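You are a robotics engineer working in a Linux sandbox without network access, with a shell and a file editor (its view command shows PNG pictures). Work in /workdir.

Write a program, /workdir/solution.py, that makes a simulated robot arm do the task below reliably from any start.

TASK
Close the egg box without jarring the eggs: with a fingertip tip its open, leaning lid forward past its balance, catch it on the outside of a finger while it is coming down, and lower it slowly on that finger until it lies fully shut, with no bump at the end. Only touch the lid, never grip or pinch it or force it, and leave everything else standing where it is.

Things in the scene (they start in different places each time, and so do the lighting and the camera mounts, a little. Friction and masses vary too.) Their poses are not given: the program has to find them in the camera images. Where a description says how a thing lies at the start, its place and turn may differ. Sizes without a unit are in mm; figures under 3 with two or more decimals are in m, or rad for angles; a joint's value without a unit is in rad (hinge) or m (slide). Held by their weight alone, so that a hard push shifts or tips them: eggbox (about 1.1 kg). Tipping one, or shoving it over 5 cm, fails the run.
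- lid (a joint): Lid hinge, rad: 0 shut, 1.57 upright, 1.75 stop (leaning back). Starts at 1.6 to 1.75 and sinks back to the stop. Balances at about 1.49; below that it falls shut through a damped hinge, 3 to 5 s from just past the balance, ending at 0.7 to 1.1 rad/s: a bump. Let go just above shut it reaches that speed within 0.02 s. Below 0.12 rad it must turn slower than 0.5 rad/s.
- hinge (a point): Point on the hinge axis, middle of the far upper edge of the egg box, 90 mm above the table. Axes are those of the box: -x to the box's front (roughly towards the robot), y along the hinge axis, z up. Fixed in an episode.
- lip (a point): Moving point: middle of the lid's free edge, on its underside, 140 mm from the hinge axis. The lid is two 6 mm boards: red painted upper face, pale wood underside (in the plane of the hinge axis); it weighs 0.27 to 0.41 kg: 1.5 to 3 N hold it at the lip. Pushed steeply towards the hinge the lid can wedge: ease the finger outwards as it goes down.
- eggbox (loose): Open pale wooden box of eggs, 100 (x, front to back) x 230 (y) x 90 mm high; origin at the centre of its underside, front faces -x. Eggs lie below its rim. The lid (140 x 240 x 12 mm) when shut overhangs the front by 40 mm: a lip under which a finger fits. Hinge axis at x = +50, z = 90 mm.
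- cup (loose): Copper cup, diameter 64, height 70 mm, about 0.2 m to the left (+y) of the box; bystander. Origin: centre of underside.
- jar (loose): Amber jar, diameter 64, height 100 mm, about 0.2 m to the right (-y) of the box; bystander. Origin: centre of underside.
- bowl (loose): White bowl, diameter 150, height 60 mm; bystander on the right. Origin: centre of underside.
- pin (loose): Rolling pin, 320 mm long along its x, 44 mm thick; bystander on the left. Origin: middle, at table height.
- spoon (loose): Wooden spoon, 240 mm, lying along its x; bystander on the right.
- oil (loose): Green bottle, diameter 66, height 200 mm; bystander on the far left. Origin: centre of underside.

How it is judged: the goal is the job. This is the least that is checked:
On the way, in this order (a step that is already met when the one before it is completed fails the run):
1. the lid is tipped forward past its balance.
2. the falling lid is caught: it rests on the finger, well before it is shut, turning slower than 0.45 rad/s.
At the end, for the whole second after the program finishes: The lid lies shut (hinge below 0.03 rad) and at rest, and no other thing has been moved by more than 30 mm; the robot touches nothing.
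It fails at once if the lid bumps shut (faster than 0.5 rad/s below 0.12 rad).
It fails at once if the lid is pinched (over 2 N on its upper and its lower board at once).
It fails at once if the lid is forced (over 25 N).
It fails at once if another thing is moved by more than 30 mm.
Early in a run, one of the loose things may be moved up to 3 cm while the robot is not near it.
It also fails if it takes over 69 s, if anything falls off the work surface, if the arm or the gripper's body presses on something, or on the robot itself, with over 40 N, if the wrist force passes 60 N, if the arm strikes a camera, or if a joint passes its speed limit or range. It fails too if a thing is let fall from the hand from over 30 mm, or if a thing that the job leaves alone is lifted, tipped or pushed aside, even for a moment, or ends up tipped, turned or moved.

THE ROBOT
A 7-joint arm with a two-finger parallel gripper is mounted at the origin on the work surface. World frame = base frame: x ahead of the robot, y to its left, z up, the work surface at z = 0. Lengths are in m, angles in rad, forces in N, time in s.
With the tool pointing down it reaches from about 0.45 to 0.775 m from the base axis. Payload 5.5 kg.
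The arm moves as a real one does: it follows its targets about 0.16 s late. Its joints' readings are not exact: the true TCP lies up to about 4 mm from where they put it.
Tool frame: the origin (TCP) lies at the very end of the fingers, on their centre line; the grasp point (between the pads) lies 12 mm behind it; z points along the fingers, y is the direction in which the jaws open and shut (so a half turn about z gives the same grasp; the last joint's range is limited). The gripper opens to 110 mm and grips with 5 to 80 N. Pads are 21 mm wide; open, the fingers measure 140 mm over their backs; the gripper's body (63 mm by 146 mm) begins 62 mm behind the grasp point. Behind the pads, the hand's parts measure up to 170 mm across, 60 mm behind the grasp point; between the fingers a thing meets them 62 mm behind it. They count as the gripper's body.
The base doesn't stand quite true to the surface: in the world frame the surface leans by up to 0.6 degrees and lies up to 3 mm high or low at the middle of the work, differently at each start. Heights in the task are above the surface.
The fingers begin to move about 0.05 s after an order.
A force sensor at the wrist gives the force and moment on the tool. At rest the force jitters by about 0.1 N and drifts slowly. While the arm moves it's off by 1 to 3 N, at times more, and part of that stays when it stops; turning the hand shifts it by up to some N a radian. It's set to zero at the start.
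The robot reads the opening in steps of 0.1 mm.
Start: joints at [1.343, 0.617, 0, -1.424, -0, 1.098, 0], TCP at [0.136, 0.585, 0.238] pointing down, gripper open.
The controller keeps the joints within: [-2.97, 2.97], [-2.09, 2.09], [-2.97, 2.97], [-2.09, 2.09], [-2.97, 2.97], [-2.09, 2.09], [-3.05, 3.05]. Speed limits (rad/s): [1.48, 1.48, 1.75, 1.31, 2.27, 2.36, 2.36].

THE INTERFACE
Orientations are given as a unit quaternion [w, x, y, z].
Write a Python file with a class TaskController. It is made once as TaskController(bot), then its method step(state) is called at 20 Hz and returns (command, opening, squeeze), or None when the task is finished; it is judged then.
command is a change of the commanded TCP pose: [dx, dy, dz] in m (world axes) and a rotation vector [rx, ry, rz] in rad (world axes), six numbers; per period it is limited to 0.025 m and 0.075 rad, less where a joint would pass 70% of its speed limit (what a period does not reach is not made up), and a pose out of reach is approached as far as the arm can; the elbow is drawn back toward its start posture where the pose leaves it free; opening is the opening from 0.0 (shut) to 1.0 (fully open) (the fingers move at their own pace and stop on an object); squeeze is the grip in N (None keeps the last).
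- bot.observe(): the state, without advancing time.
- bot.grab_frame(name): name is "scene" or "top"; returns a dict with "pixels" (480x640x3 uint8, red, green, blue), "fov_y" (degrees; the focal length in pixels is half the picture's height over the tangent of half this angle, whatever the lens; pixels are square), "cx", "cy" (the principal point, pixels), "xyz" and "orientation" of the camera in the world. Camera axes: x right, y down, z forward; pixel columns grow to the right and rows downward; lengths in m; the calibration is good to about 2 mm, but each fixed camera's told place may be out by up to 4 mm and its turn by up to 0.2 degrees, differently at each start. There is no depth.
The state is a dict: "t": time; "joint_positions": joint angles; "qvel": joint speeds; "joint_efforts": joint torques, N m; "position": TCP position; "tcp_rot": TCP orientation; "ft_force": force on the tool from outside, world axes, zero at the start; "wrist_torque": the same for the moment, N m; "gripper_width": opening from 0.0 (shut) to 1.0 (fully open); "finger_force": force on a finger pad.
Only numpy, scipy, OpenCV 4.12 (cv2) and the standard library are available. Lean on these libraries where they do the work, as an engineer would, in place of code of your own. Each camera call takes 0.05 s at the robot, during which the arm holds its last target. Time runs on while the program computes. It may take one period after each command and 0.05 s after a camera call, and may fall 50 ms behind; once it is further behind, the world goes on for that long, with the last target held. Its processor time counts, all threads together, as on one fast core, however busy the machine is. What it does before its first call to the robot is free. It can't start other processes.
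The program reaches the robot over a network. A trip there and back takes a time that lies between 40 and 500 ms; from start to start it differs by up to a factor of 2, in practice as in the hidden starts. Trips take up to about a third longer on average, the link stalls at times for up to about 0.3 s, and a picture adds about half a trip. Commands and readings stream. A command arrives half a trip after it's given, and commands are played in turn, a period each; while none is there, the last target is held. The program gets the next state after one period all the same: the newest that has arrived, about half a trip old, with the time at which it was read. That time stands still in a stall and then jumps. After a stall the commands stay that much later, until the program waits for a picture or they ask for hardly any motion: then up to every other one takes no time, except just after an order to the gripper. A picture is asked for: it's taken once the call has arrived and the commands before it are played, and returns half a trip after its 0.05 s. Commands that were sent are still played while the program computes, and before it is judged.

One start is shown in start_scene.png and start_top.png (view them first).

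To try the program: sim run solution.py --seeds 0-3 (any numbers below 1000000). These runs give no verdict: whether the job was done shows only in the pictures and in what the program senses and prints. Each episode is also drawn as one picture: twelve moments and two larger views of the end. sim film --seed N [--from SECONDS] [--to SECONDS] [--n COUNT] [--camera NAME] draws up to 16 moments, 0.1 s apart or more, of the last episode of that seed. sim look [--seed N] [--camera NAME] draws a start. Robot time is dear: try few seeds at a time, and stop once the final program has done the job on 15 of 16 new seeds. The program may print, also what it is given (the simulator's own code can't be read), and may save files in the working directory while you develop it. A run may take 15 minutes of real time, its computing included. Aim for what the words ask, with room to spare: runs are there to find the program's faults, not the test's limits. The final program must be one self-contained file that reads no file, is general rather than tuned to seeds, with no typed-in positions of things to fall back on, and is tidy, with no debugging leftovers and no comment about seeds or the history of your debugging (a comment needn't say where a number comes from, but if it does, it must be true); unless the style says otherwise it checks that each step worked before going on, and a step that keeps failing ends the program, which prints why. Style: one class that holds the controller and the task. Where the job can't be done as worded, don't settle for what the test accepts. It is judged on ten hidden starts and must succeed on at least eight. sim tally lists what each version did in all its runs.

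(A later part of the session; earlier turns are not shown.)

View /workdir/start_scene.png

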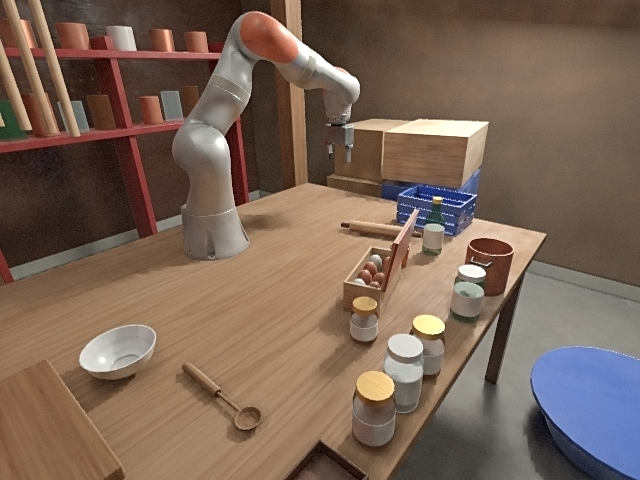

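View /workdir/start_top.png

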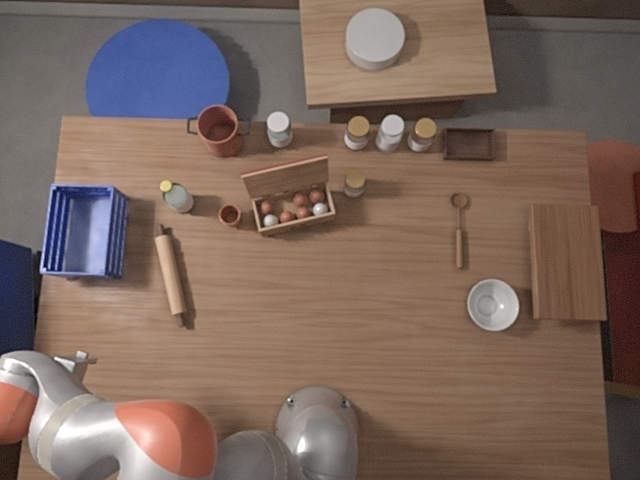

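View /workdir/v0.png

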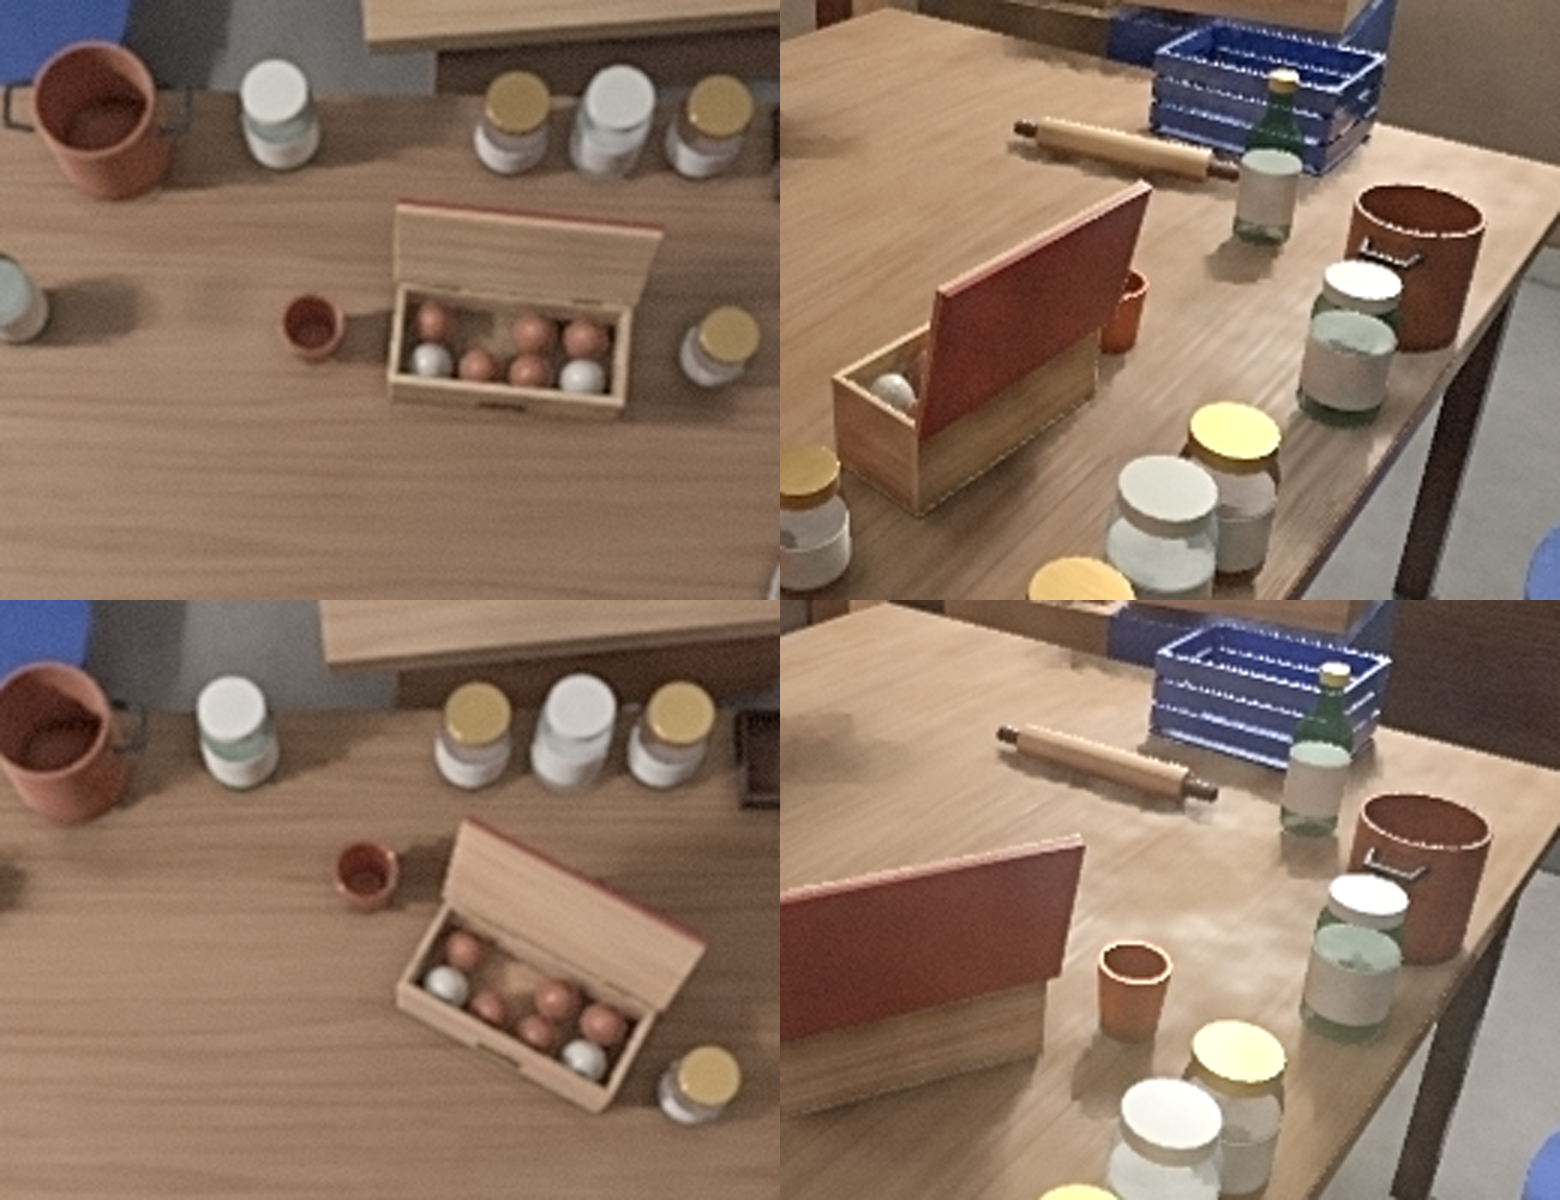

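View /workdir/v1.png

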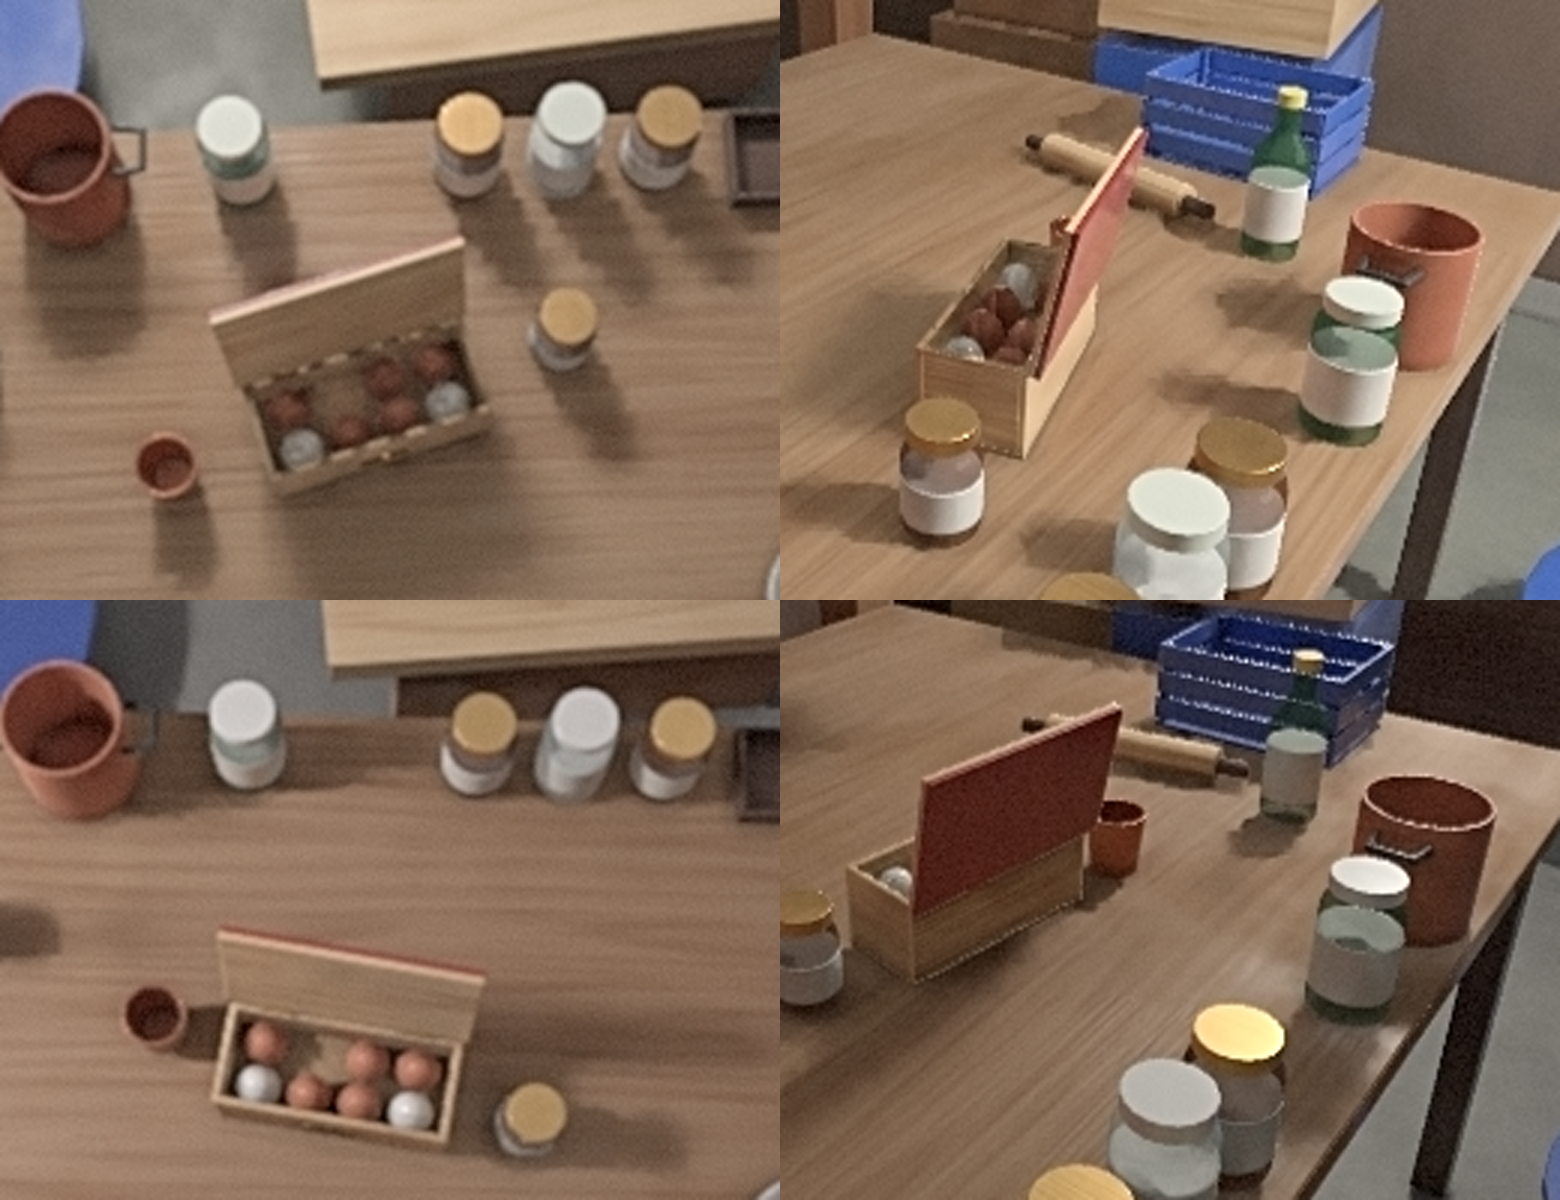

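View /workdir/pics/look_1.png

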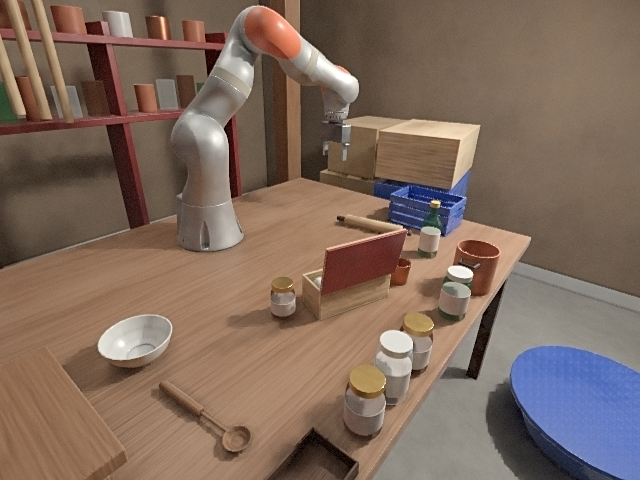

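```bash
cd /workdir; cat > hand.py <<'E'
import numpy as np, pickle, os
from scipy.spatial.transform import Rotation as R
def Q(q): return R.from_quat(np.roll(q,-1))
def ori(z,y):
    z=np.array(z,float);z/=np.linalg.norm(z);y=np.array(y,float);y-=z*(y@z);y/=np.linalg.norm(y)
    return R.from_matrix(np.c_[np.cross(y,z),y,z])
class TaskController:
    def __init__(s, bot):
        s.bot=bot; s.st=bot.observe(); s.p=s.st['position'].copy(); s.r=Q(s.st['tcp_rot']); s.log=[]; s.fr=[]; s.g=s.run(); s.op=0.
    def move(s,p,r,T):
        p0,r0=s.p,s.r; w=(r*r0.inv()).as_rotvec(); n=int(T*20)
        for i in range(1,n+1):
            a=(1-np.cos(np.pi*i/n))/2
            pn=p0+a*(np.array(p)-p0); rn=R.from_rotvec(a*w)*r0
            c=np.r_[pn-s.p,(rn*s.r.inv()).as_rotvec()]; s.p,s.r=pn,rn
            yield c
        for i in range(16): yield np.zeros(6)
        print(s.st['t'],s.st['joint_positions'].round(2),(s.st['position']-s.p).round(4),(Q(s.st['tcp_rot'])*s.r.inv()).as_rotvec().round(3),s.st['ft_force'].round(2))
    def snap(s): s.fr.append({'state':s.st,'top':s.bot.grab_frame('top'),'scene':s.bot.grab_frame('scene')})
    def run(s):
        s.snap()
        yield from s.move([.3,.52,.38],s.r,1.5)
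        yield from s.move([.6,.1,.38],ori([0,0,-1],[-1,0,0]),3)
        s.snap()
        yield from s.move([.72,-.45,.42],ori([.5,-.1,-.8],[-.55,-.8,0]),4)
        s.snap()
        yield from s.move([.82,-.5,.45],ori([.7,.0,-.7],[-.55,-.8,0]),2)
        s.snap()
        s.op=1.
        yield from s.move(s.p,s.r,.8)
        s.snap()
        s.op=0.
        yield from s.move(s.p,s.r*R.from_rotvec([0,0,1.5]),2)
        s.snap()
        pickle.dump((s.log,s.fr),open('data/hand.pkl','wb'))
    def step(s,st):
        s.st=st; s.log.append((st,s.p,s.r.as_quat()))
        c=next(s.g,None)
        return None if c is None else (c,s.op,10.)
E
sim run hand.py --seeds 4
cat > show2.py <<'E'
import pickle,cv2,numpy as np
from scipy.spatial.transform import Rotation as R
log,fr=pickle.load(open('data/hand.pkl','rb'))
def proj(f,P):
    c=R.from_quat(np.roll(f['orientation'],-1)).inv().apply(P-f['xyz']); F=240/np.tan(np.radians(f['fov_y']/2))
    return c[...,:2]/c[...,2:]*F+[f['cx'],f['cy']]
ims=[]
for d in fr[2:]:
    st=d['state']; f=d['scene']; r=R.from_quat(np.roll(st['tcp_rot'],-1))
    c=proj(f,st['position']+r.apply([0,0,-.06])).astype(int)
    im=cv2.getRectSubPix(f['pixels'],(161,161),tuple(c.astype(float)))
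    im=cv2.resize(im,None,fx=5,fy=5,interpolation=cv2.INTER_CUBIC)
    for P in [[0,0,0],[0,.015,0],[0,-.015,0],[.0315,.073,-.074],[-.0315,.073,-.074],[.0315,-.073,-.074],[-.0315,-.073,-.074]]:
        p=(proj(f,st['position']+r.apply(P))-c+80+.5)*5-.5
        cv2.circle(im,tuple(p.astype(int)),3,(0,255,0),-1)
    ims.append(im)
cv2.imwrite('v0.png',np.vstack([np.hstack(ims[:2]),np.hstack(ims[2:])])[...,::-1])
E
python show2.py
```

View /workdir/v0.png

```text
seed 4: ran (22.32 s)
  peaks (forces smoothed over 0.04 s; joint_speed as a share of its limit): {'wrist_N': 3.13, 'joint_speed': 0.7}
  printed:
    2.675 [ 1.07  0.51 -0.03 -1.22  0.01  1.41 -0.31] [-0. -0. -0.] [ 0. -0. -0.] [0.04 0.36 0.18]
    6.4667 [ 0.22  0.53 -0.09 -1.19  0.04  1.42 -1.43] [-0.  0. -0.] [-0. -0. -0.] [ 0.26 -0.17  0.18]
    11.9083 [-0.89  0.9   0.75 -0.71 -0.43  1.12 -3.05] [ 0. -0. -0.] [ 0.  0. -0.] [0.51 0.27 0.1 ]
    15.15 [-0.87  1.28  1.98 -0.46 -1.57  1.3  -3.05] [-0.0361  0.0377 -0.011 ] [-0.027  0.046 -0.03 ] [ 0.46 -0.13  0.23]
    17.2167 [-0.87  1.28  1.98 -0.46 -1.57  1.3  -3.05] [-0.0361  0.0377 -0.011 ] [-0.027  0.046 -0.03 ] [ 0.48 -0.06  0.27]
    20.5 [-0.82  1.17  1.31 -0.28 -0.8   1.26 -1.73] [-0.0361  0.0378 -0.0111] [0.032 0.044 0.029] [ 0.23  0.22 -0.17]
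seed 4 drawn, picture: /workdir/pics/film_5_4.png
1 run
```

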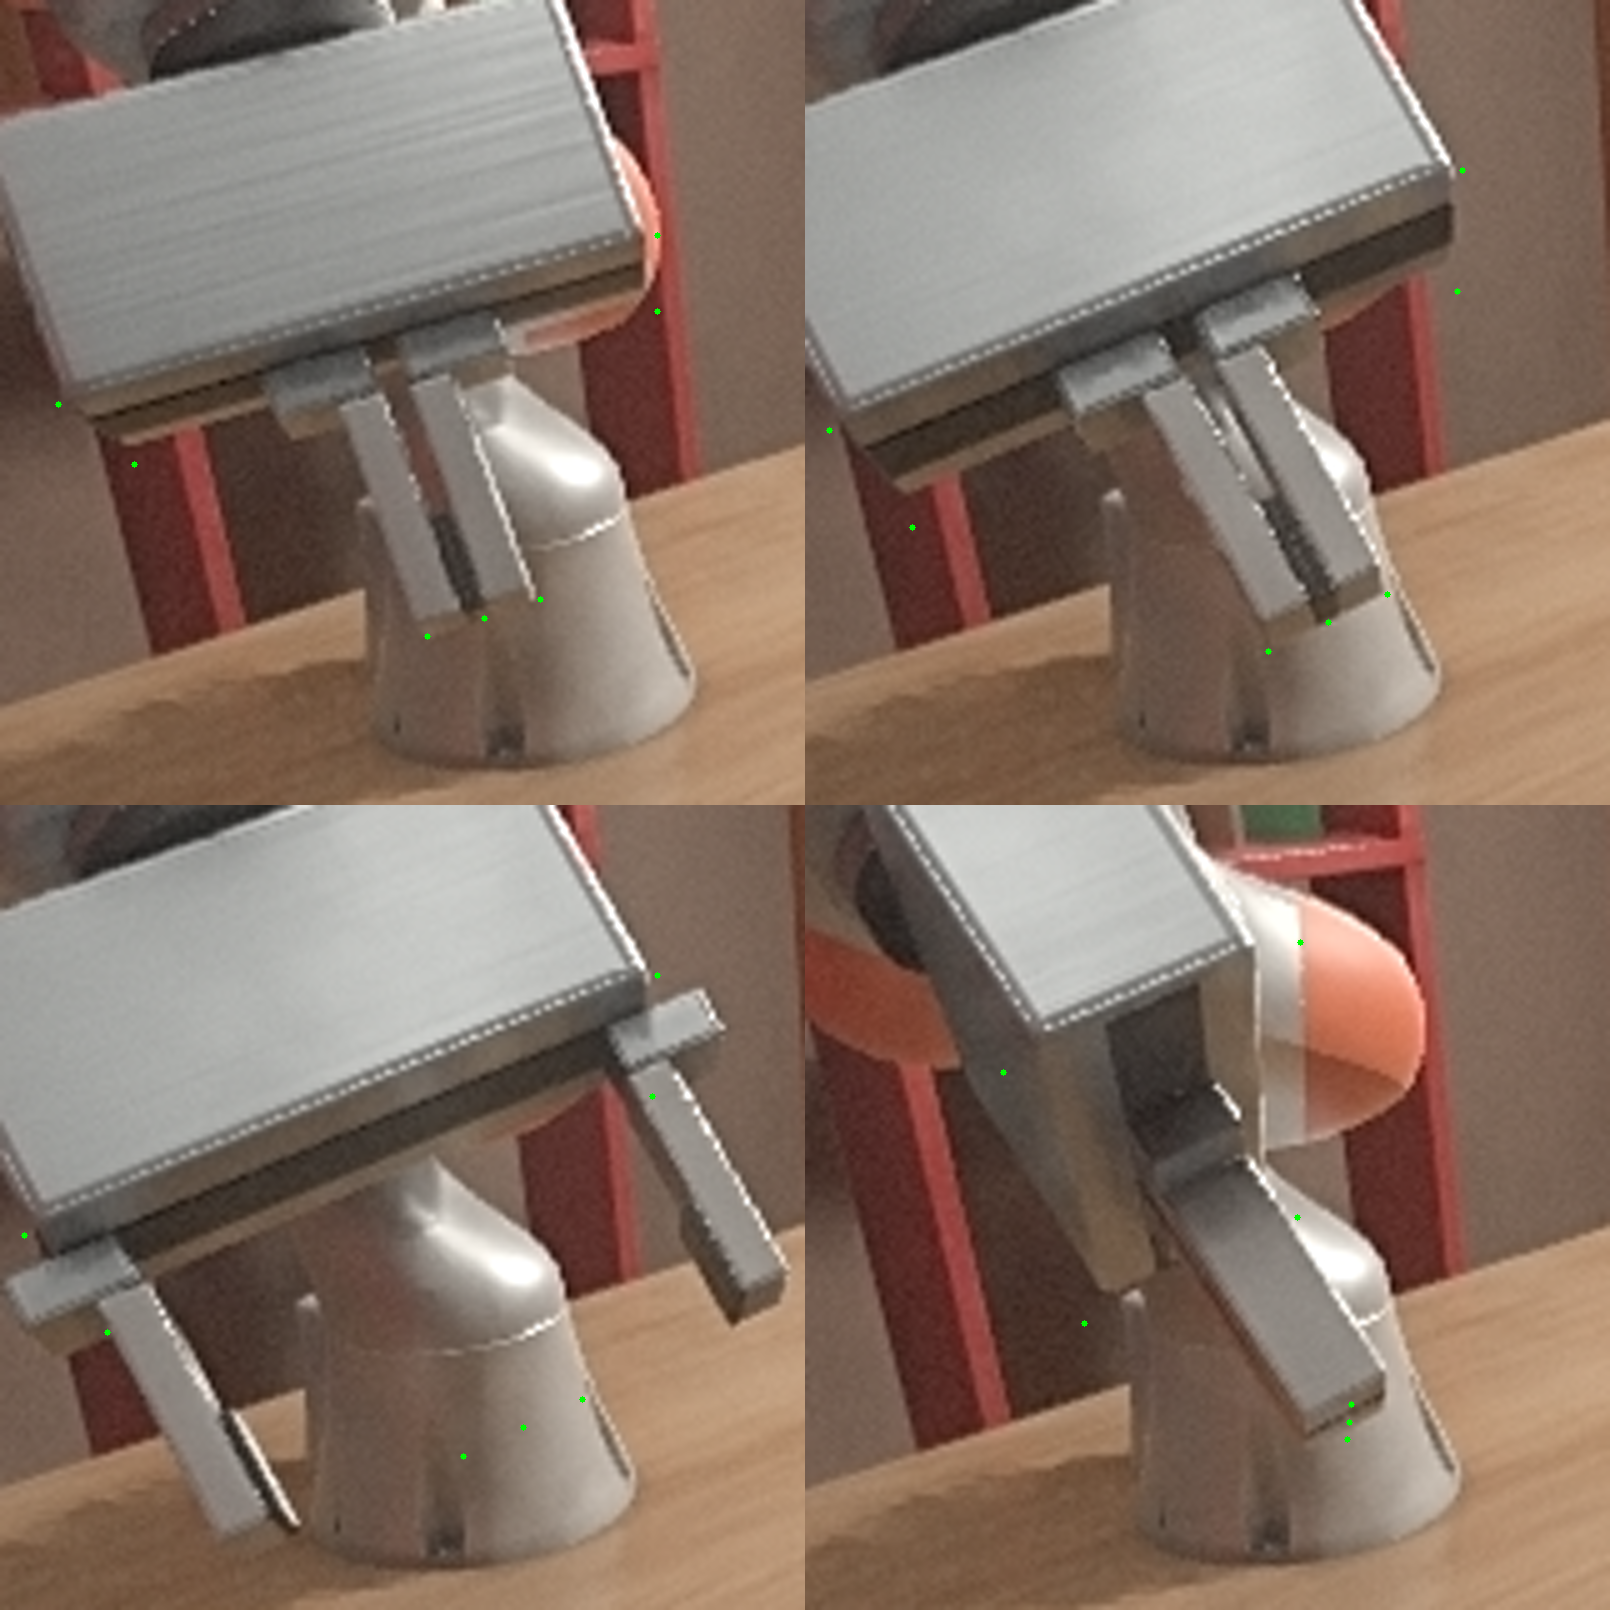

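```bash
cd /workdir; cat > vis.py <<'E'
import cv2, numpy as np
from scipy.optimize import minimize
from scipy.ndimage import map_coordinates
from scipy.spatial.transform import Rotation
BOX=np.array([.1,.23,.09]); LID=np.array([.14,.24,.012]); HINGE=np.array([.05,0,.09]); STOP=1.75
def rot(q): return Rotation.from_quat(np.roll(q,-1))
def Rz(a): c,s=np.cos(a),np.sin(a); return np.array([[c,-s,0],[s,c,0],[0,0,1]])
def Ry(a): c,s=np.cos(a),np.sin(a); return np.array([[c,0,s],[0,1,0],[-s,0,c]])
def view(f):
    im=cv2.GaussianBlur(np.log(f['pixels'].astype(np.float32)+15),(0,0),.6)
    g=im.mean(2); im=np.dstack([g,2.5*(im[...,0]-im[...,1]),1.5*(im[...,1]-im[...,2])])
    return dict(im=im,gx=cv2.Sobel(im,-1,1,0,scale=1/8),gy=cv2.Sobel(im,-1,0,1,scale=1/8),xyz=f['xyz'],R=rot(f['orientation']).as_matrix(),f=240/np.tan(np.radians(f['fov_y']/2)),c=np.array([f['cx'],f['cy']]))
def proj(v,P):
    c=(P-v['xyz'])@v['R']; return c[...,:2]/c[...,2:]*v['f']+v['c']
def samp(im,uv):
    return cv2.remap(im,uv.astype(np.float32),None,cv2.INTER_CUBIC,borderMode=cv2.BORDER_REPLICATE)
def coarse(views):
    step=.003; n=150
    g=np.arange(-n,n+1)*step
    X,Y=np.meshgrid(g,g,indexing='ij')
    lip=HINGE+Ry(STOP)@[-.14,0,.006]
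    out=[]
    for yaw in np.arange(-.9,.91,.04):
        s=0
        for v,w in zip(views,(1,.4)):
            def plane(z): return samp(v['im'],proj(v,np.dstack([X,Y,0*X+z])@Rz(yaw).T+[.62,0,0]))
            def line(im,ax,L):
                d=cv2.Sobel(im,-1,ax,1-ax,scale=1/8); k=int(L/step)|1
                d=cv2.blur(d,(1,k) if ax else (k,1))
                return cv2.GaussianBlur(np.sqrt(np.linalg.norm(d,axis=2)),(0,0),1)
            def at(m,x,y): return np.roll(m,(-round(x/step),-round(y/step)),(0,1))
            rim=plane(.09); a=line(rim,0,.11); b=line(rim,1,.09); c=line(plane(lip[2]),0,.11)
            for sy in(-1,1):
                s=s+w*(at(a,-.047,sy*.057)+at(a,.047,sy*.057)+at(b,0,sy*.112)+at(c,lip[0],sy*.06))
        s[np.hypot(X,Y)>.32]=0
        i=np.unravel_index(s.argmax(),s.shape)
        out.append((s[i],*(Rz(yaw)@[X[i],Y[i],0]+[.62,0,0])[:2],yaw))
    return sorted(out,reverse=True)
def cuboid_edges(lo,hi,seg=.06):
    E=[];lo=np.array(lo);hi=np.array(hi)
    for ax in range(3):
        L=hi[ax]-lo[ax]
        if L<.03: continue
        k=round(L/seg); o=[i for i in range(3) if i!=ax]
        for a in(lo,hi):
            for b in(lo,hi):
                p=np.zeros((k*8,3));p[:,o[0]]=a[o[0]];p[:,o[1]]=b[o[1]];p[:,ax]=lo[ax]+L*(np.arange(k*8)+.5)/(k*8)
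                E+=list(p.reshape(k,8,3))
    return np.array(E)
BL,BH=np.array([-.05,-.115,0]),np.array([.05,.115,.09])
LL,LH=np.array([-.14,-.12,0]),np.array([0,.12,.012])
EB=cuboid_edges(BL,BH); EL=cuboid_edges(LL,LH)
def frames(p):
    R=Rz(p[3]); return (R,p[:3]),(R@Ry(p[4]),p[:3]+R@HINGE)
def points(p):
    (R,t),(R2,t2)=frames(p); return np.concatenate([EB@R.T+t,EL@R2.T+t2])
def hidden(P,eye,R,t,lo,hi):
    a=(P-t)@R; d=(eye-t)@R-a
    t0,t1=(lo+.0005-a)/d,(hi-.0005-a)/d
    return np.maximum(np.minimum(t0,t1).max(-1),0)<np.maximum(t0,t1).min(-1)
def visible(v,p):
    P=points(p); a,b=frames(p)
    return (hidden(P,v['xyz'],*a,BL,BH)|hidden(P,v['xyz'],*b,LL,LH)).mean(1)<.3
def strength(v,P):
    uv=proj(v,P); d=uv[:,-1]-uv[:,0]; L=np.linalg.norm(d,axis=1,keepdims=True); d/=L
    g=samp(v['gy'],uv).mean(1)*d[:,:1]-samp(v['gx'],uv).mean(1)*d[:,1:]
    return np.sqrt(np.linalg.norm(g,axis=1)+.005)*np.minimum(L[:,0]/15,1)
def refine(views,p,free,sc=np.array([.003,.003,.002,.02,.02])):
    p=np.array(p,float); vis=[visible(v,p) for v in views]
    def mk(x): q=p.copy(); q[free]+=x*sc[free]; return q
    def cost(x):
        q=mk(x);P=points(q); return -sum(strength(v,P[m]).sum() for v,m in zip(views,vis))+.02*(q[2]/.004)**2
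    n=len(free); r=minimize(cost,np.zeros(n),method='Nelder-Mead',options=dict(initial_simplex=np.vstack([np.zeros(n),np.eye(n)]),xatol=.03,fatol=1e-3))
    return mk(r.x),-r.fun/sum(m.sum() for m in vis)
def draw(f,v,p,S=4,W=170):
    c=proj(v,p[:3]+[0,0,.11]).round(); im=cv2.getRectSubPix(f['pixels'],(W+1,W+1),tuple(c)); im=cv2.resize(im,None,fx=S,fy=S,interpolation=cv2.INTER_CUBIC)
    for q in proj(v,points(p)[visible(v,p)])[:,::2].reshape(-1,2): cv2.circle(im,tuple(((q-c+W/2+.5)*S-.5).round().astype(int)),1,(0,255,0),-1)
    return im
if __name__=='__main__':
    import pickle,time
    np.set_printoptions(precision=4,suppress=True)
    D=[pickle.load(open(f'data/s{i}.pkl','rb')) for i in range(4)]+pickle.load(open('data/hand.pkl','rb'))[1][:1]
    ims=[]
    for d in D:
        V=[view(d['top']),view(d['scene'])]; t=time.time(); c=coarse(V); print(time.time()-t, np.array(c[0]), [round(x[0],2) for x in c if np.hypot(x[1]-c[0][1],x[2]-c[0][2])>.03][:2])
        p=np.array([c[0][1],c[0][2],0,c[0][3],STOP])
        pj=refine(V,p,[0,1,2,3]); print(' both',pj)
        row=[]
        for v,n in zip(V,('top','scene')):
            r=refine([v],pj[0],[0,1,3]); r5=refine([v],r[0],[0,1,3,4]); print(' ',n,r,r5[0]); row.append(draw(d[n],v,r[0],3))
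        ims.append(np.vstack(row))
    cv2.imwrite('v0.png',np.hstack(ims[:4])[...,::-1])
E
python vis.py
```

View /workdir/v0.png

```text
2.327800989151001 [ 3.9454  0.6516 -0.1057 -0.1   ] [np.float32(2.48), np.float32(2.43)]
 both (array([ 0.653 , -0.0996, -0.004 , -0.1006,  1.75  ]), np.float64(0.32491231092581346))
  top (array([ 0.653 , -0.0995, -0.004 , -0.094 ,  1.75  ]), np.float64(0.2890428456503114)) [ 0.6545 -0.0997 -0.004  -0.0904  1.7297]
  scene (array([ 0.6532, -0.0994, -0.004 , -0.1105,  1.75  ]), np.float64(0.3682195363435785)) [ 0.6484 -0.0992 -0.004  -0.0814  1.7871]
2.3182296752929688 [ 3.68    0.6091 -0.1513 -0.5   ] [np.float32(2.6), np.float32(2.58)]
 both (array([ 0.6094, -0.1534,  0.0026, -0.4961,  1.75  ]), np.float64(0.3107982316038488))
  top (array([ 0.6131, -0.1471,  0.0026, -0.5058,  1.75  ]), np.float64(0.32489227186115893)) [ 0.613  -0.1471  0.0026 -0.5062  1.7519]
  scene (array([ 0.6079, -0.1525,  0.0026, -0.4934,  1.75  ]), np.float64(0.35103364736897935)) [ 0.599  -0.1423  0.0026 -0.5185  1.822 ]
2.0318331718444824 [3.446  0.6167 0.0209 0.3   ] [np.float32(2.9), np.float32(2.75)]
 both (array([ 0.6152,  0.0187, -0.003 ,  0.3181,  1.75  ]), np.float64(0.264383788650326))
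  top (array([ 0.6178,  0.0177, -0.003 ,  0.3304,  1.75  ]), np.float64(0.2560701237000681)) [ 0.618   0.0185 -0.003   0.3306  1.7442]
  scene (array([ 0.6152,  0.0194, -0.003 ,  0.3148,  1.75  ]), np.float64(0.27705131615381595)) [ 0.615   0.0194 -0.003   0.3154  1.7545]
2.2142317295074463 [ 4.262   0.5368  0.0329 -0.14  ] [np.float32(2.88), np.float32(2.83)]
 both (array([ 0.5334,  0.0388,  0.0017, -0.1563,  1.75  ]), np.float64(0.36420028067704885))
  top (array([ 0.5342,  0.0402,  0.0017, -0.1575,  1.75  ]), np.float64(0.3121872021912936)) [ 0.5333  0.0404  0.0017 -0.1588  1.7659]
  scene (array([ 0.5324,  0.0369,  0.0017, -0.1459,  1.75  ]), np.float64(0.43527403635589945)) [ 0.5316  0.0374  0.0017 -0.1423  1.7622]
2.415121555328369 [ 3.8526  0.5851  0.0092 -0.34  ] [np.float32(2.5), np.float32(2.46)]
 both (array([ 0.5873,  0.0047,  0.0012, -0.3341,  1.75  ]), np.float64(0.32271206499650246))
  top (array([ 0.5877,  0.0045,  0.0012, -0.3253,  1.75  ]), np.float64(0.3057126827248456)) [ 0.5881  0.0045  0.0012 -0.3264  1.7426]
  scene (array([ 0.5874,  0.0019,  0.0012, -0.3277,  1.75  ]), np.float64(0.34806983996744084)) [ 0.5821  0.0089  0.0012 -0.3365  1.7915]
```

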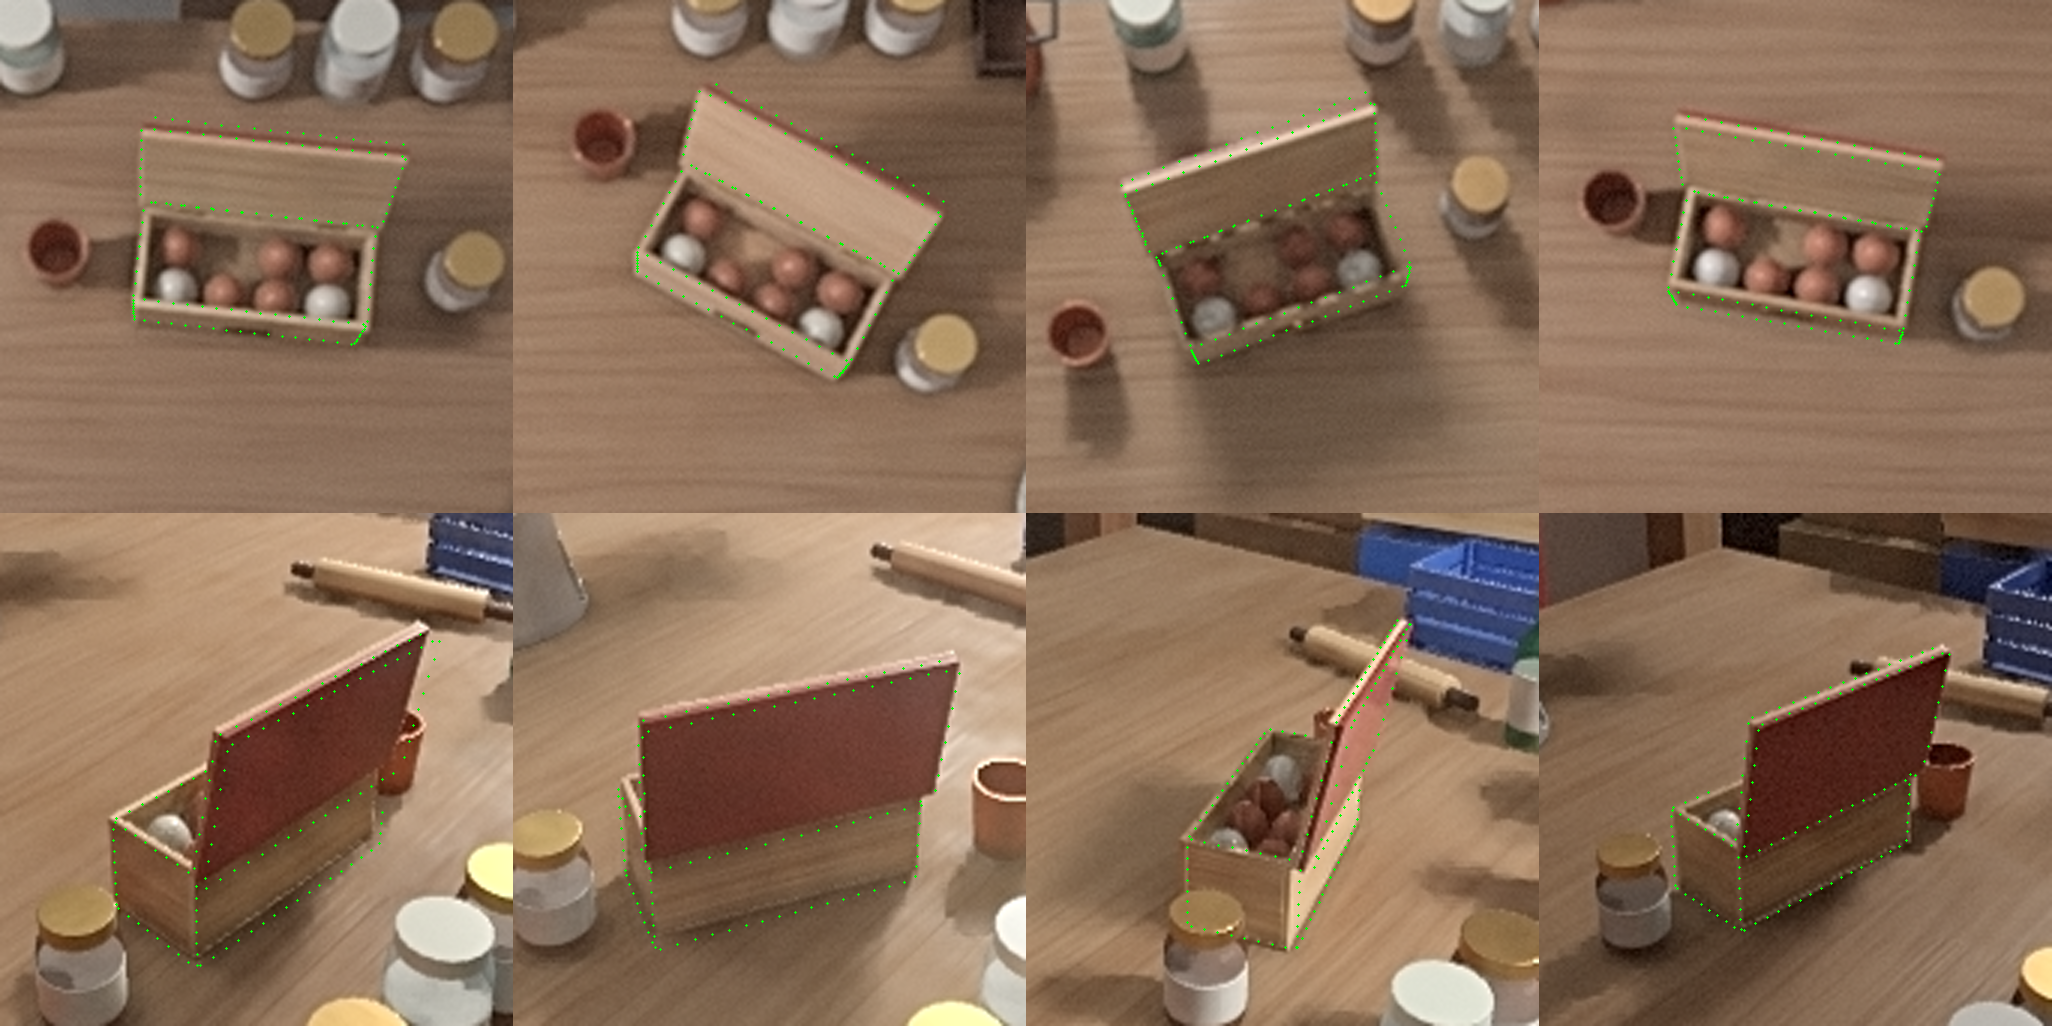

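```bash
cd /workdir; cat > vis2.py <<'E'
from vis import *
import vis
cv2.setNumThreads(1)
WALL=.008
def faces(lo,hi):
    out=[]
    for ax in range(3):
        a,b=(ax+1)%3,(ax+2)%3
        for s,e in((-1,lo),(1,hi)):
            q=np.zeros((4,3));q[:,ax]=e[ax];q[:,a]=[lo[a],hi[a],hi[a],lo[a]];q[:,b]=[lo[b],lo[b],hi[b],hi[b]]
            out.append(q[::s])
    return out
def model(W):
    box=faces(BL,BH); 
    opening=faces(BL+[W,W,0],BH-[W,W,0])[5]
    pale=faces(LL,[0,.12,.006]); red=faces([-.14,-.12,.006],LH)
    return np.array(box+[opening]),np.array(pale[:5]+red[:4]+red[5:])
FB,FL=model(WALL)
NF=18; RED=np.arange(NF)>=13
S=4
def prep(f,centre,blur):
    v=view(f); c=proj(v,centre+[0,0,.1]); h=int(.2*v['f']/np.linalg.norm(centre-v['xyz']))
    o=(c-h).round().astype(int); n=2*h
    im=cv2.getRectSubPix(f['pixels'],(n,n),tuple(o+(n-1)/2)).astype(np.float32)
    im=cv2.GaussianBlur(im,(0,0),.7)
    g=im.mean(2); ch=np.dstack([g/g.mean(),2*(im[...,0]-im[...,1])/(g+20)])
    v.update(o=o,n=n,G=grad(ch),blur=blur,idx=(np.add.outer(np.arange(n*S)//S*n,np.arange(n*S)//S)*NF).ravel())
    return v
def grad(im): return np.stack([im[1:-1,2:]-im[1:-1,:-2],im[2:,1:-1]-im[:-2,1:-1]]).reshape(2,-1,im.shape[2])
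def cost(v,p,show=False):
    (R,t),(R2,t2)=frames(p); n=v['n']
    uv=(proj(v,np.concatenate([FB@R.T+t,FL@R2.T+t2]))-v['o']+.5)*S-.5
    lab=np.zeros((n*S,n*S),np.uint8)
    for k,q in enumerate(uv):
        a,b=q[1]-q[0],q[2]-q[1]
        if a[0]*b[1]<a[1]*b[0]: cv2.fillConvexPoly(lab,(q*16).round().astype(np.int32),k+1,shift=4)
    M=np.bincount(v['idx']+lab.ravel(),minlength=n*n*NF).reshape(n,n,NF).astype(np.float32)/S**2
    A=grad(cv2.GaussianBlur(M,(0,0),v['blur'])); m=np.einsum('ijk,ijk->j',A,A)>1e-4
    A=A[:,m].reshape(-1,NF); G=v['G'][:,m].reshape(-1,2)
    lum=A@np.linalg.solve(A.T@A+.3*np.eye(NF),A.T@G[:,0])
    r=A[:,RED].sum(1); red=r*max(r@G[:,1]/(r@r+1),.3)
    e=lambda x:np.sqrt((x.reshape(2,-1,2)**2).sum(0)+.03**2).sum()
    return e(G-np.c_[lum,red])-e(G)
def refine(V,p,free,sc=np.array([.003,.003,.002,.02,.03])):
    p=np.array(p,float)
    def mk(x): q=p.copy(); q[free]+=x*sc[free]; return q
    n=len(free); r=minimize(lambda x:sum(cost(v,mk(x)) for v in V),np.zeros(n),method='Nelder-Mead',options=dict(initial_simplex=np.vstack([np.zeros(n),np.eye(n)]),xatol=.07,fatol=.3))
    return mk(r.x),round(r.fun,1),r.nfev
if __name__=='__main__':
    import pickle,time
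    np.set_printoptions(precision=4,suppress=True)
    D=[pickle.load(open(f'data/s{i}.pkl','rb')) for i in range(4)]+pickle.load(open('data/hand.pkl','rb'))[1][:1]
    ims=[]
    for d in D:
        c=coarse([view(d['top']),view(d['scene'])])
        p=np.array([c[0][1],c[0][2],0,c[0][3],STOP]); print(p)
        row=[]
        for n,b in(('top',1.2),('scene',.9)):
            v=prep(d[n],p[:3],b); t=time.time()
            r=refine([v],p,[0,1,3,4]); print(' ',n,r,time.time()-t)
            r2=refine([v],p+[.004,-.004,0,.02,0],[0,1,3,4]); print('     ',r2)
            w=[]
            for W in(.005,.006,.008,.01,.012): FB,FL=model(W); w.append(cost(v,r[0]))
            FB,FL=model(WALL); print('      W',np.round(w),'blur',np.round([cost(dict(v,blur=b),r[0]) for b in(.7,.9,1.1,1.3,1.5)]))
            row.append(draw(d[n],v,r[0],3))
        ims.append(np.vstack(row))
    cv2.imwrite('v0.png',np.hstack(ims[:4])[...,::-1])
E
OMP_NUM_THREADS=1 python vis2.py
```

View /workdir/v0.png

```text
[ 0.6516 -0.1057  0.     -0.1     1.75  ]
  top (array([ 0.6452, -0.0987,  0.    , -0.0884,  1.7564]), np.float64(-372.1), 148) 0.5628499984741211
      (array([ 0.6454, -0.0986,  0.    , -0.0858,  1.7547]), np.float64(-373.6), 112)
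      W [-336. -350. -372. -353. -305.] blur [-384. -393. -383. -358. -323.]
  scene (array([ 0.6468, -0.1003,  0.    , -0.0764,  1.7427]), np.float64(-382.7), 87) 0.5009315013885498
      (array([ 0.6468, -0.1003,  0.    , -0.076 ,  1.7433]), np.float64(-382.1), 115)
      W [-340. -358. -383. -364. -331.] blur [-391. -383. -361. -335. -305.]
[ 0.6091 -0.1513  0.     -0.5     1.75  ]
  top (array([ 0.6079, -0.1437,  0.    , -0.5044,  1.7841]), np.float64(-347.5), 80) 0.36950230598449707
      (array([ 0.6075, -0.1436,  0.    , -0.5084,  1.7858]), np.float64(-346.4), 95)
      W [-298. -317. -347. -341. -304.] blur [-338. -351. -352. -341. -320.]
  scene (array([ 0.598 , -0.1407,  0.    , -0.5147,  1.775 ]), np.float64(-429.1), 100) 0.5498499870300293
      (array([ 0.5981, -0.1408,  0.    , -0.5147,  1.7746]), np.float64(-429.5), 104)
      W [-431. -434. -429. -421. -417.] blur [-402. -429. -443. -444. -433.]
[0.6167 0.0209 0.     0.3    1.75  ]
  top (array([0.6088, 0.0221, 0.    , 0.2761, 1.7731]), np.float64(-238.8), 97) 0.4250051975250244
      (array([0.6133, 0.0228, 0.    , 0.2764, 1.738 ]), np.float64(-236.7), 88)
      W [-228. -232. -239. -232. -216.] blur [-180. -213. -235. -237. -220.]
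  scene (array([0.6162, 0.0106, 0.    , 0.2844, 1.7672]), np.float64(-348.6), 118) 0.525078535079956
      (array([0.6204, 0.0173, 0.    , 0.3446, 1.7427]), np.float64(-29.2), 68)
      W [-340. -343. -349. -339. -327.] blur [-369. -349. -312. -269. -225.]
[ 0.5368  0.0329  0.     -0.14    1.75  ]
  top (array([ 0.5388,  0.0397,  0.    , -0.1607,  1.7606]), np.float64(-416.3), 88) 0.40172362327575684
      (array([ 0.5388,  0.0393,  0.    , -0.1605,  1.759 ]), np.float64(-416.5), 103)
      W [-389. -406. -416. -378. -323.] blur [-412. -428. -425. -403. -366.]
  scene (array([ 0.5303,  0.0394,  0.    , -0.1415,  1.7714]), np.float64(-398.3), 110) 0.45137643814086914
      (array([ 0.5301,  0.0386,  0.    , -0.1388,  1.7729]), np.float64(-396.8), 73)
      W [-387. -391. -398. -397. -388.] blur [-384. -398. -397. -383. -359.]
[ 0.5851  0.0092  0.     -0.34    1.75  ]
  top (array([ 0.581 ,  0.0069,  0.    , -0.3287,  1.7736]), np.float64(-337.1), 76) 0.344588041305542
      (array([ 0.592 ,  0.0083,  0.    , -0.3282,  1.694 ]), np.float64(-244.7), 99)
      W [-296. -316. -337. -321. -283.] blur [-335. -347. -344. -327. -299.]
  scene (array([ 0.5752,  0.0157,  0.    , -0.3347,  1.7781]), np.float64(-318.6), 87) 0.3733096122741699
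      (array([ 0.5756,  0.0152,  0.    , -0.3336,  1.7751]), np.float64(-317.2), 102)
      W [-315. -319. -319. -307. -298.] blur [-296. -319. -329. -329. -318.]
```

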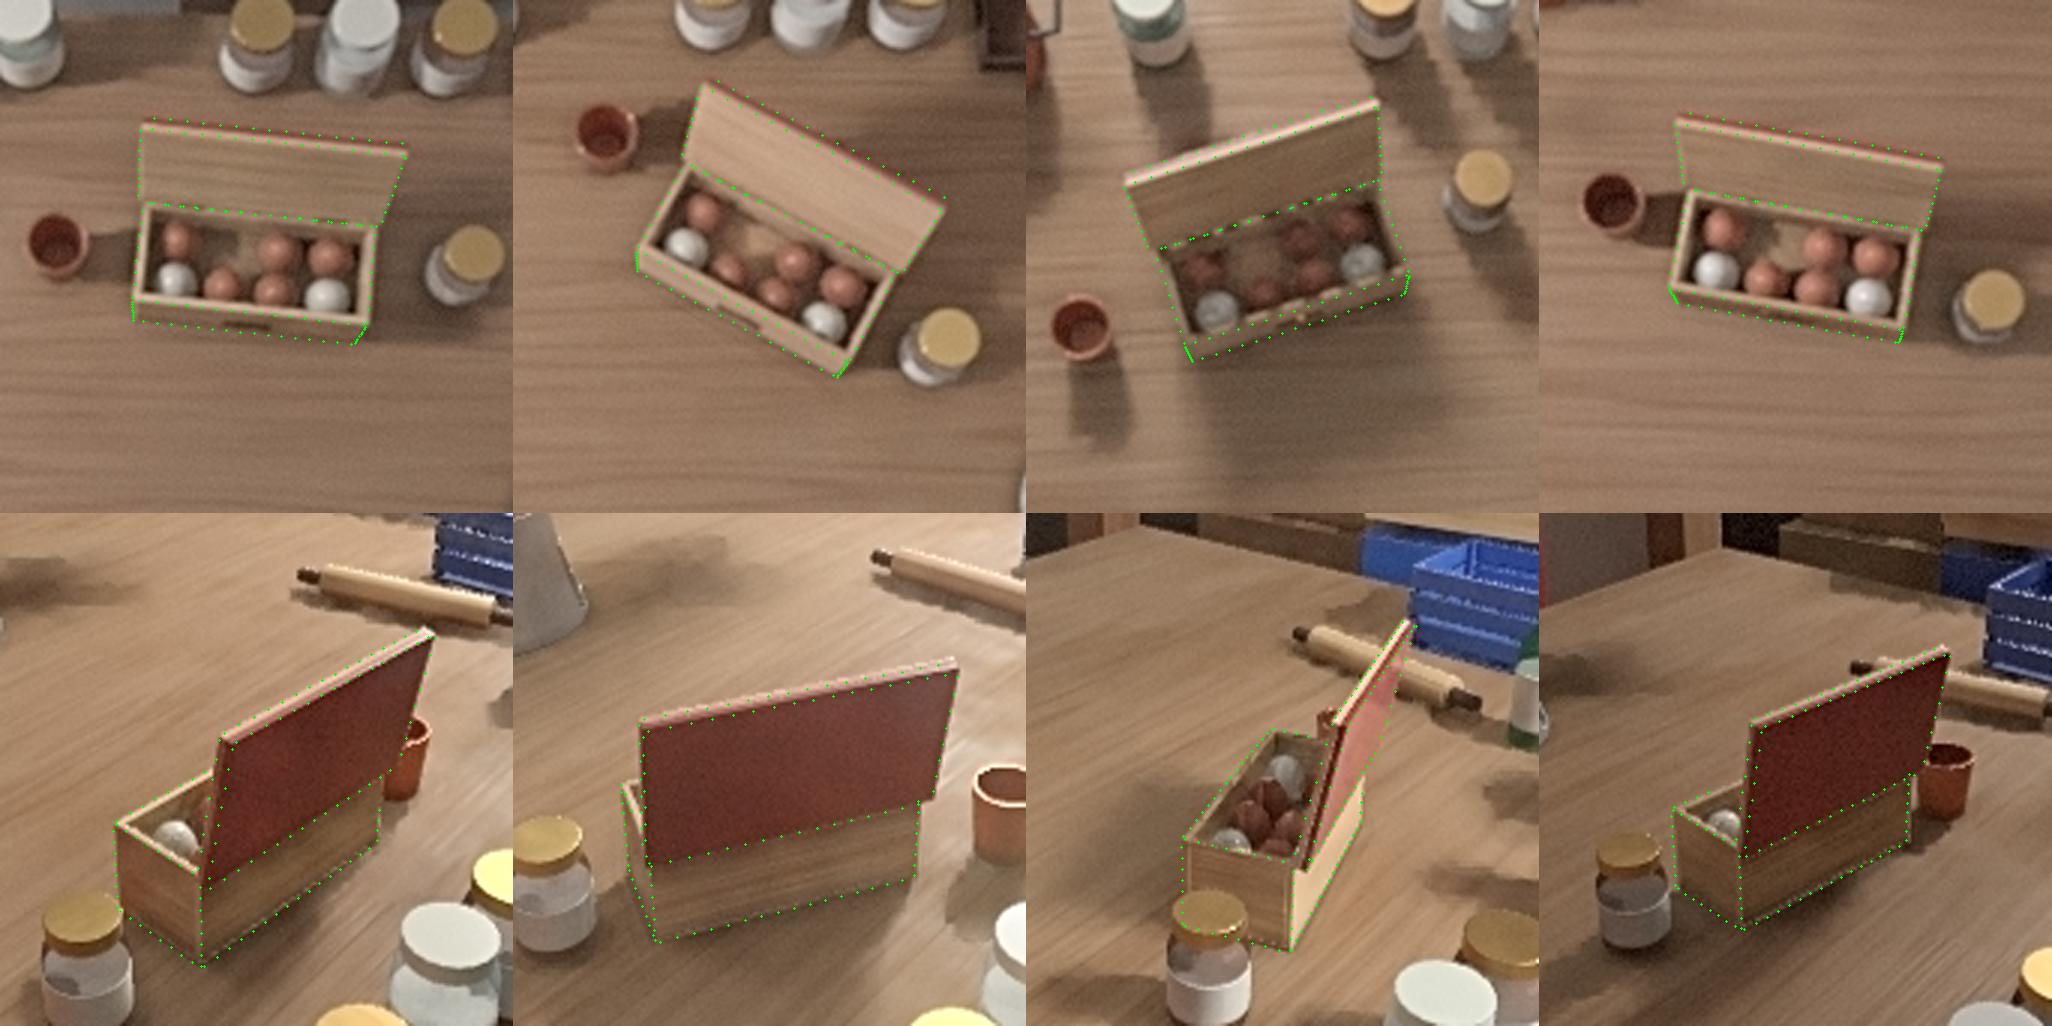

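```bash
cd /workdir; cat > lag.py <<'E'
import pickle,numpy as np
from vis import *
np.set_printoptions(precision=4,suppress=True,linewidth=150)
log,fr=pickle.load(open('data/hand.pkl','rb'))
for st,p,r in log[:44:2]: print(round(st['t'],3),p,st['position'],st['ft_force'].round(1))
# cup and jar in the box frame, from hand-picked top centres
P=[(.6453,-.0987,-.087),(.6079,-.1437,-.505),(.612,.022,.276),(.5388,.0397,-.16)]
px=[((310,322),(728,336)),((363,868-600),(711,1074-600)),((165,462),(568,317)),((155,1013-600),(536,1108-600))]
for i in range(4):
    v=view(pickle.load(open(f'data/s{i}.pkl','rb'))['top'])
    for q,z in zip(px[i],(.07,.1)):
        uv=np.array(q)/3+[190,90]; d=v['R']@np.r_[(uv-v['c'])/v['f'],1]; X=v['xyz']+d*(z-v['xyz'][2])/d[2]
        print(i,(X-[*P[i][:2],0])@Rz(P[i][2]))
E
python lag.py
```

```text
0.0 [0.1355 0.5845 0.2375] [0.1355 0.5845 0.2375] [0. 0. 0.]
0.483 [0.1373 0.5838 0.2391] [0.1355 0.5845 0.2375] [ 0.  0. -0.]
0.575 [0.1426 0.5817 0.2437] [0.1356 0.5845 0.2376] [-0.3  0.1 -0.2]
0.658 [0.1512 0.5784 0.2511] [0.1362 0.5842 0.2381] [-0.4  0.3 -0.4]
0.775 [0.1627 0.5739 0.2611] [0.1391 0.5831 0.2407] [-0.6  0.7 -0.5]
0.875 [0.1766 0.5684 0.2731] [0.1447 0.5809 0.2455] [ 0.1  1.1 -0.9]
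0.983 [0.1923 0.5622 0.2867] [0.1543 0.5772 0.2538] [-0.4  0.  -0.7]
1.075 [0.2092 0.5556 0.3013] [0.1651 0.5731 0.2631] [0.4 1.3 0.4]
1.158 [0.2263 0.5489 0.3162] [0.1765 0.5687 0.273 ] [-0.7  1.3  0.7]
1.275 [0.2432 0.5423 0.3308] [0.1946 0.5617 0.2886] [-0.   0.5 -0.3]
1.383 [0.2589 0.5361 0.3444] [0.2126 0.5547 0.3041] [ 1.1  0.9 -1.6]
1.458 [0.2728 0.5307 0.3564] [0.2241 0.5503 0.314 ] [ 2.2  0.1 -0.2]
1.583 [0.2843 0.5262 0.3664] [0.2407 0.5436 0.3285] [ 0.  -0.4 -0.6]
1.683 [0.2929 0.5228 0.3738] [0.2553 0.5379 0.3411] [ 0.1 -0.  -0. ]
1.775 [0.2982 0.5207 0.3784] [0.268  0.5329 0.3521] [ 1.1 -0.6  0.2]
1.883 [0.3  0.52 0.38] [0.2808 0.5278 0.3633] [1.5 0.  0.9]
1.983 [0.3  0.52 0.38] [0.2899 0.5242 0.3711] [1.5 0.1 1.1]
2.083 [0.3  0.52 0.38] [0.2959 0.5217 0.3763] [ 1.3 -0.2  1.1]
2.183 [0.3  0.52 0.38] [0.2986 0.5206 0.3788] [0.6 0.2 0.8]
2.275 [0.3  0.52 0.38] [0.2996 0.5202 0.3796] [ 0.   0.4 -0.2]
2.383 [0.3  0.52 0.38] [0.2999 0.5201 0.3799] [0.1 0.3 0.1]
2.483 [0.3  0.52 0.38] [0.3  0.52 0.38] [-0.1  0.2  0.1]
0 [0.0055 0.1978 0.07  ]
0 [ 0.027 -0.212  0.1  ]
1 [0.046  0.2041 0.07  ]
1 [ 0.0159 -0.1897  0.1   ]
2 [0.0025 0.2076 0.07  ]
2 [ 0.0117 -0.213   0.1   ]
3 [0.0294 0.1878 0.07  ]
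3 [-0.0037 -0.1966  0.1   ]
```

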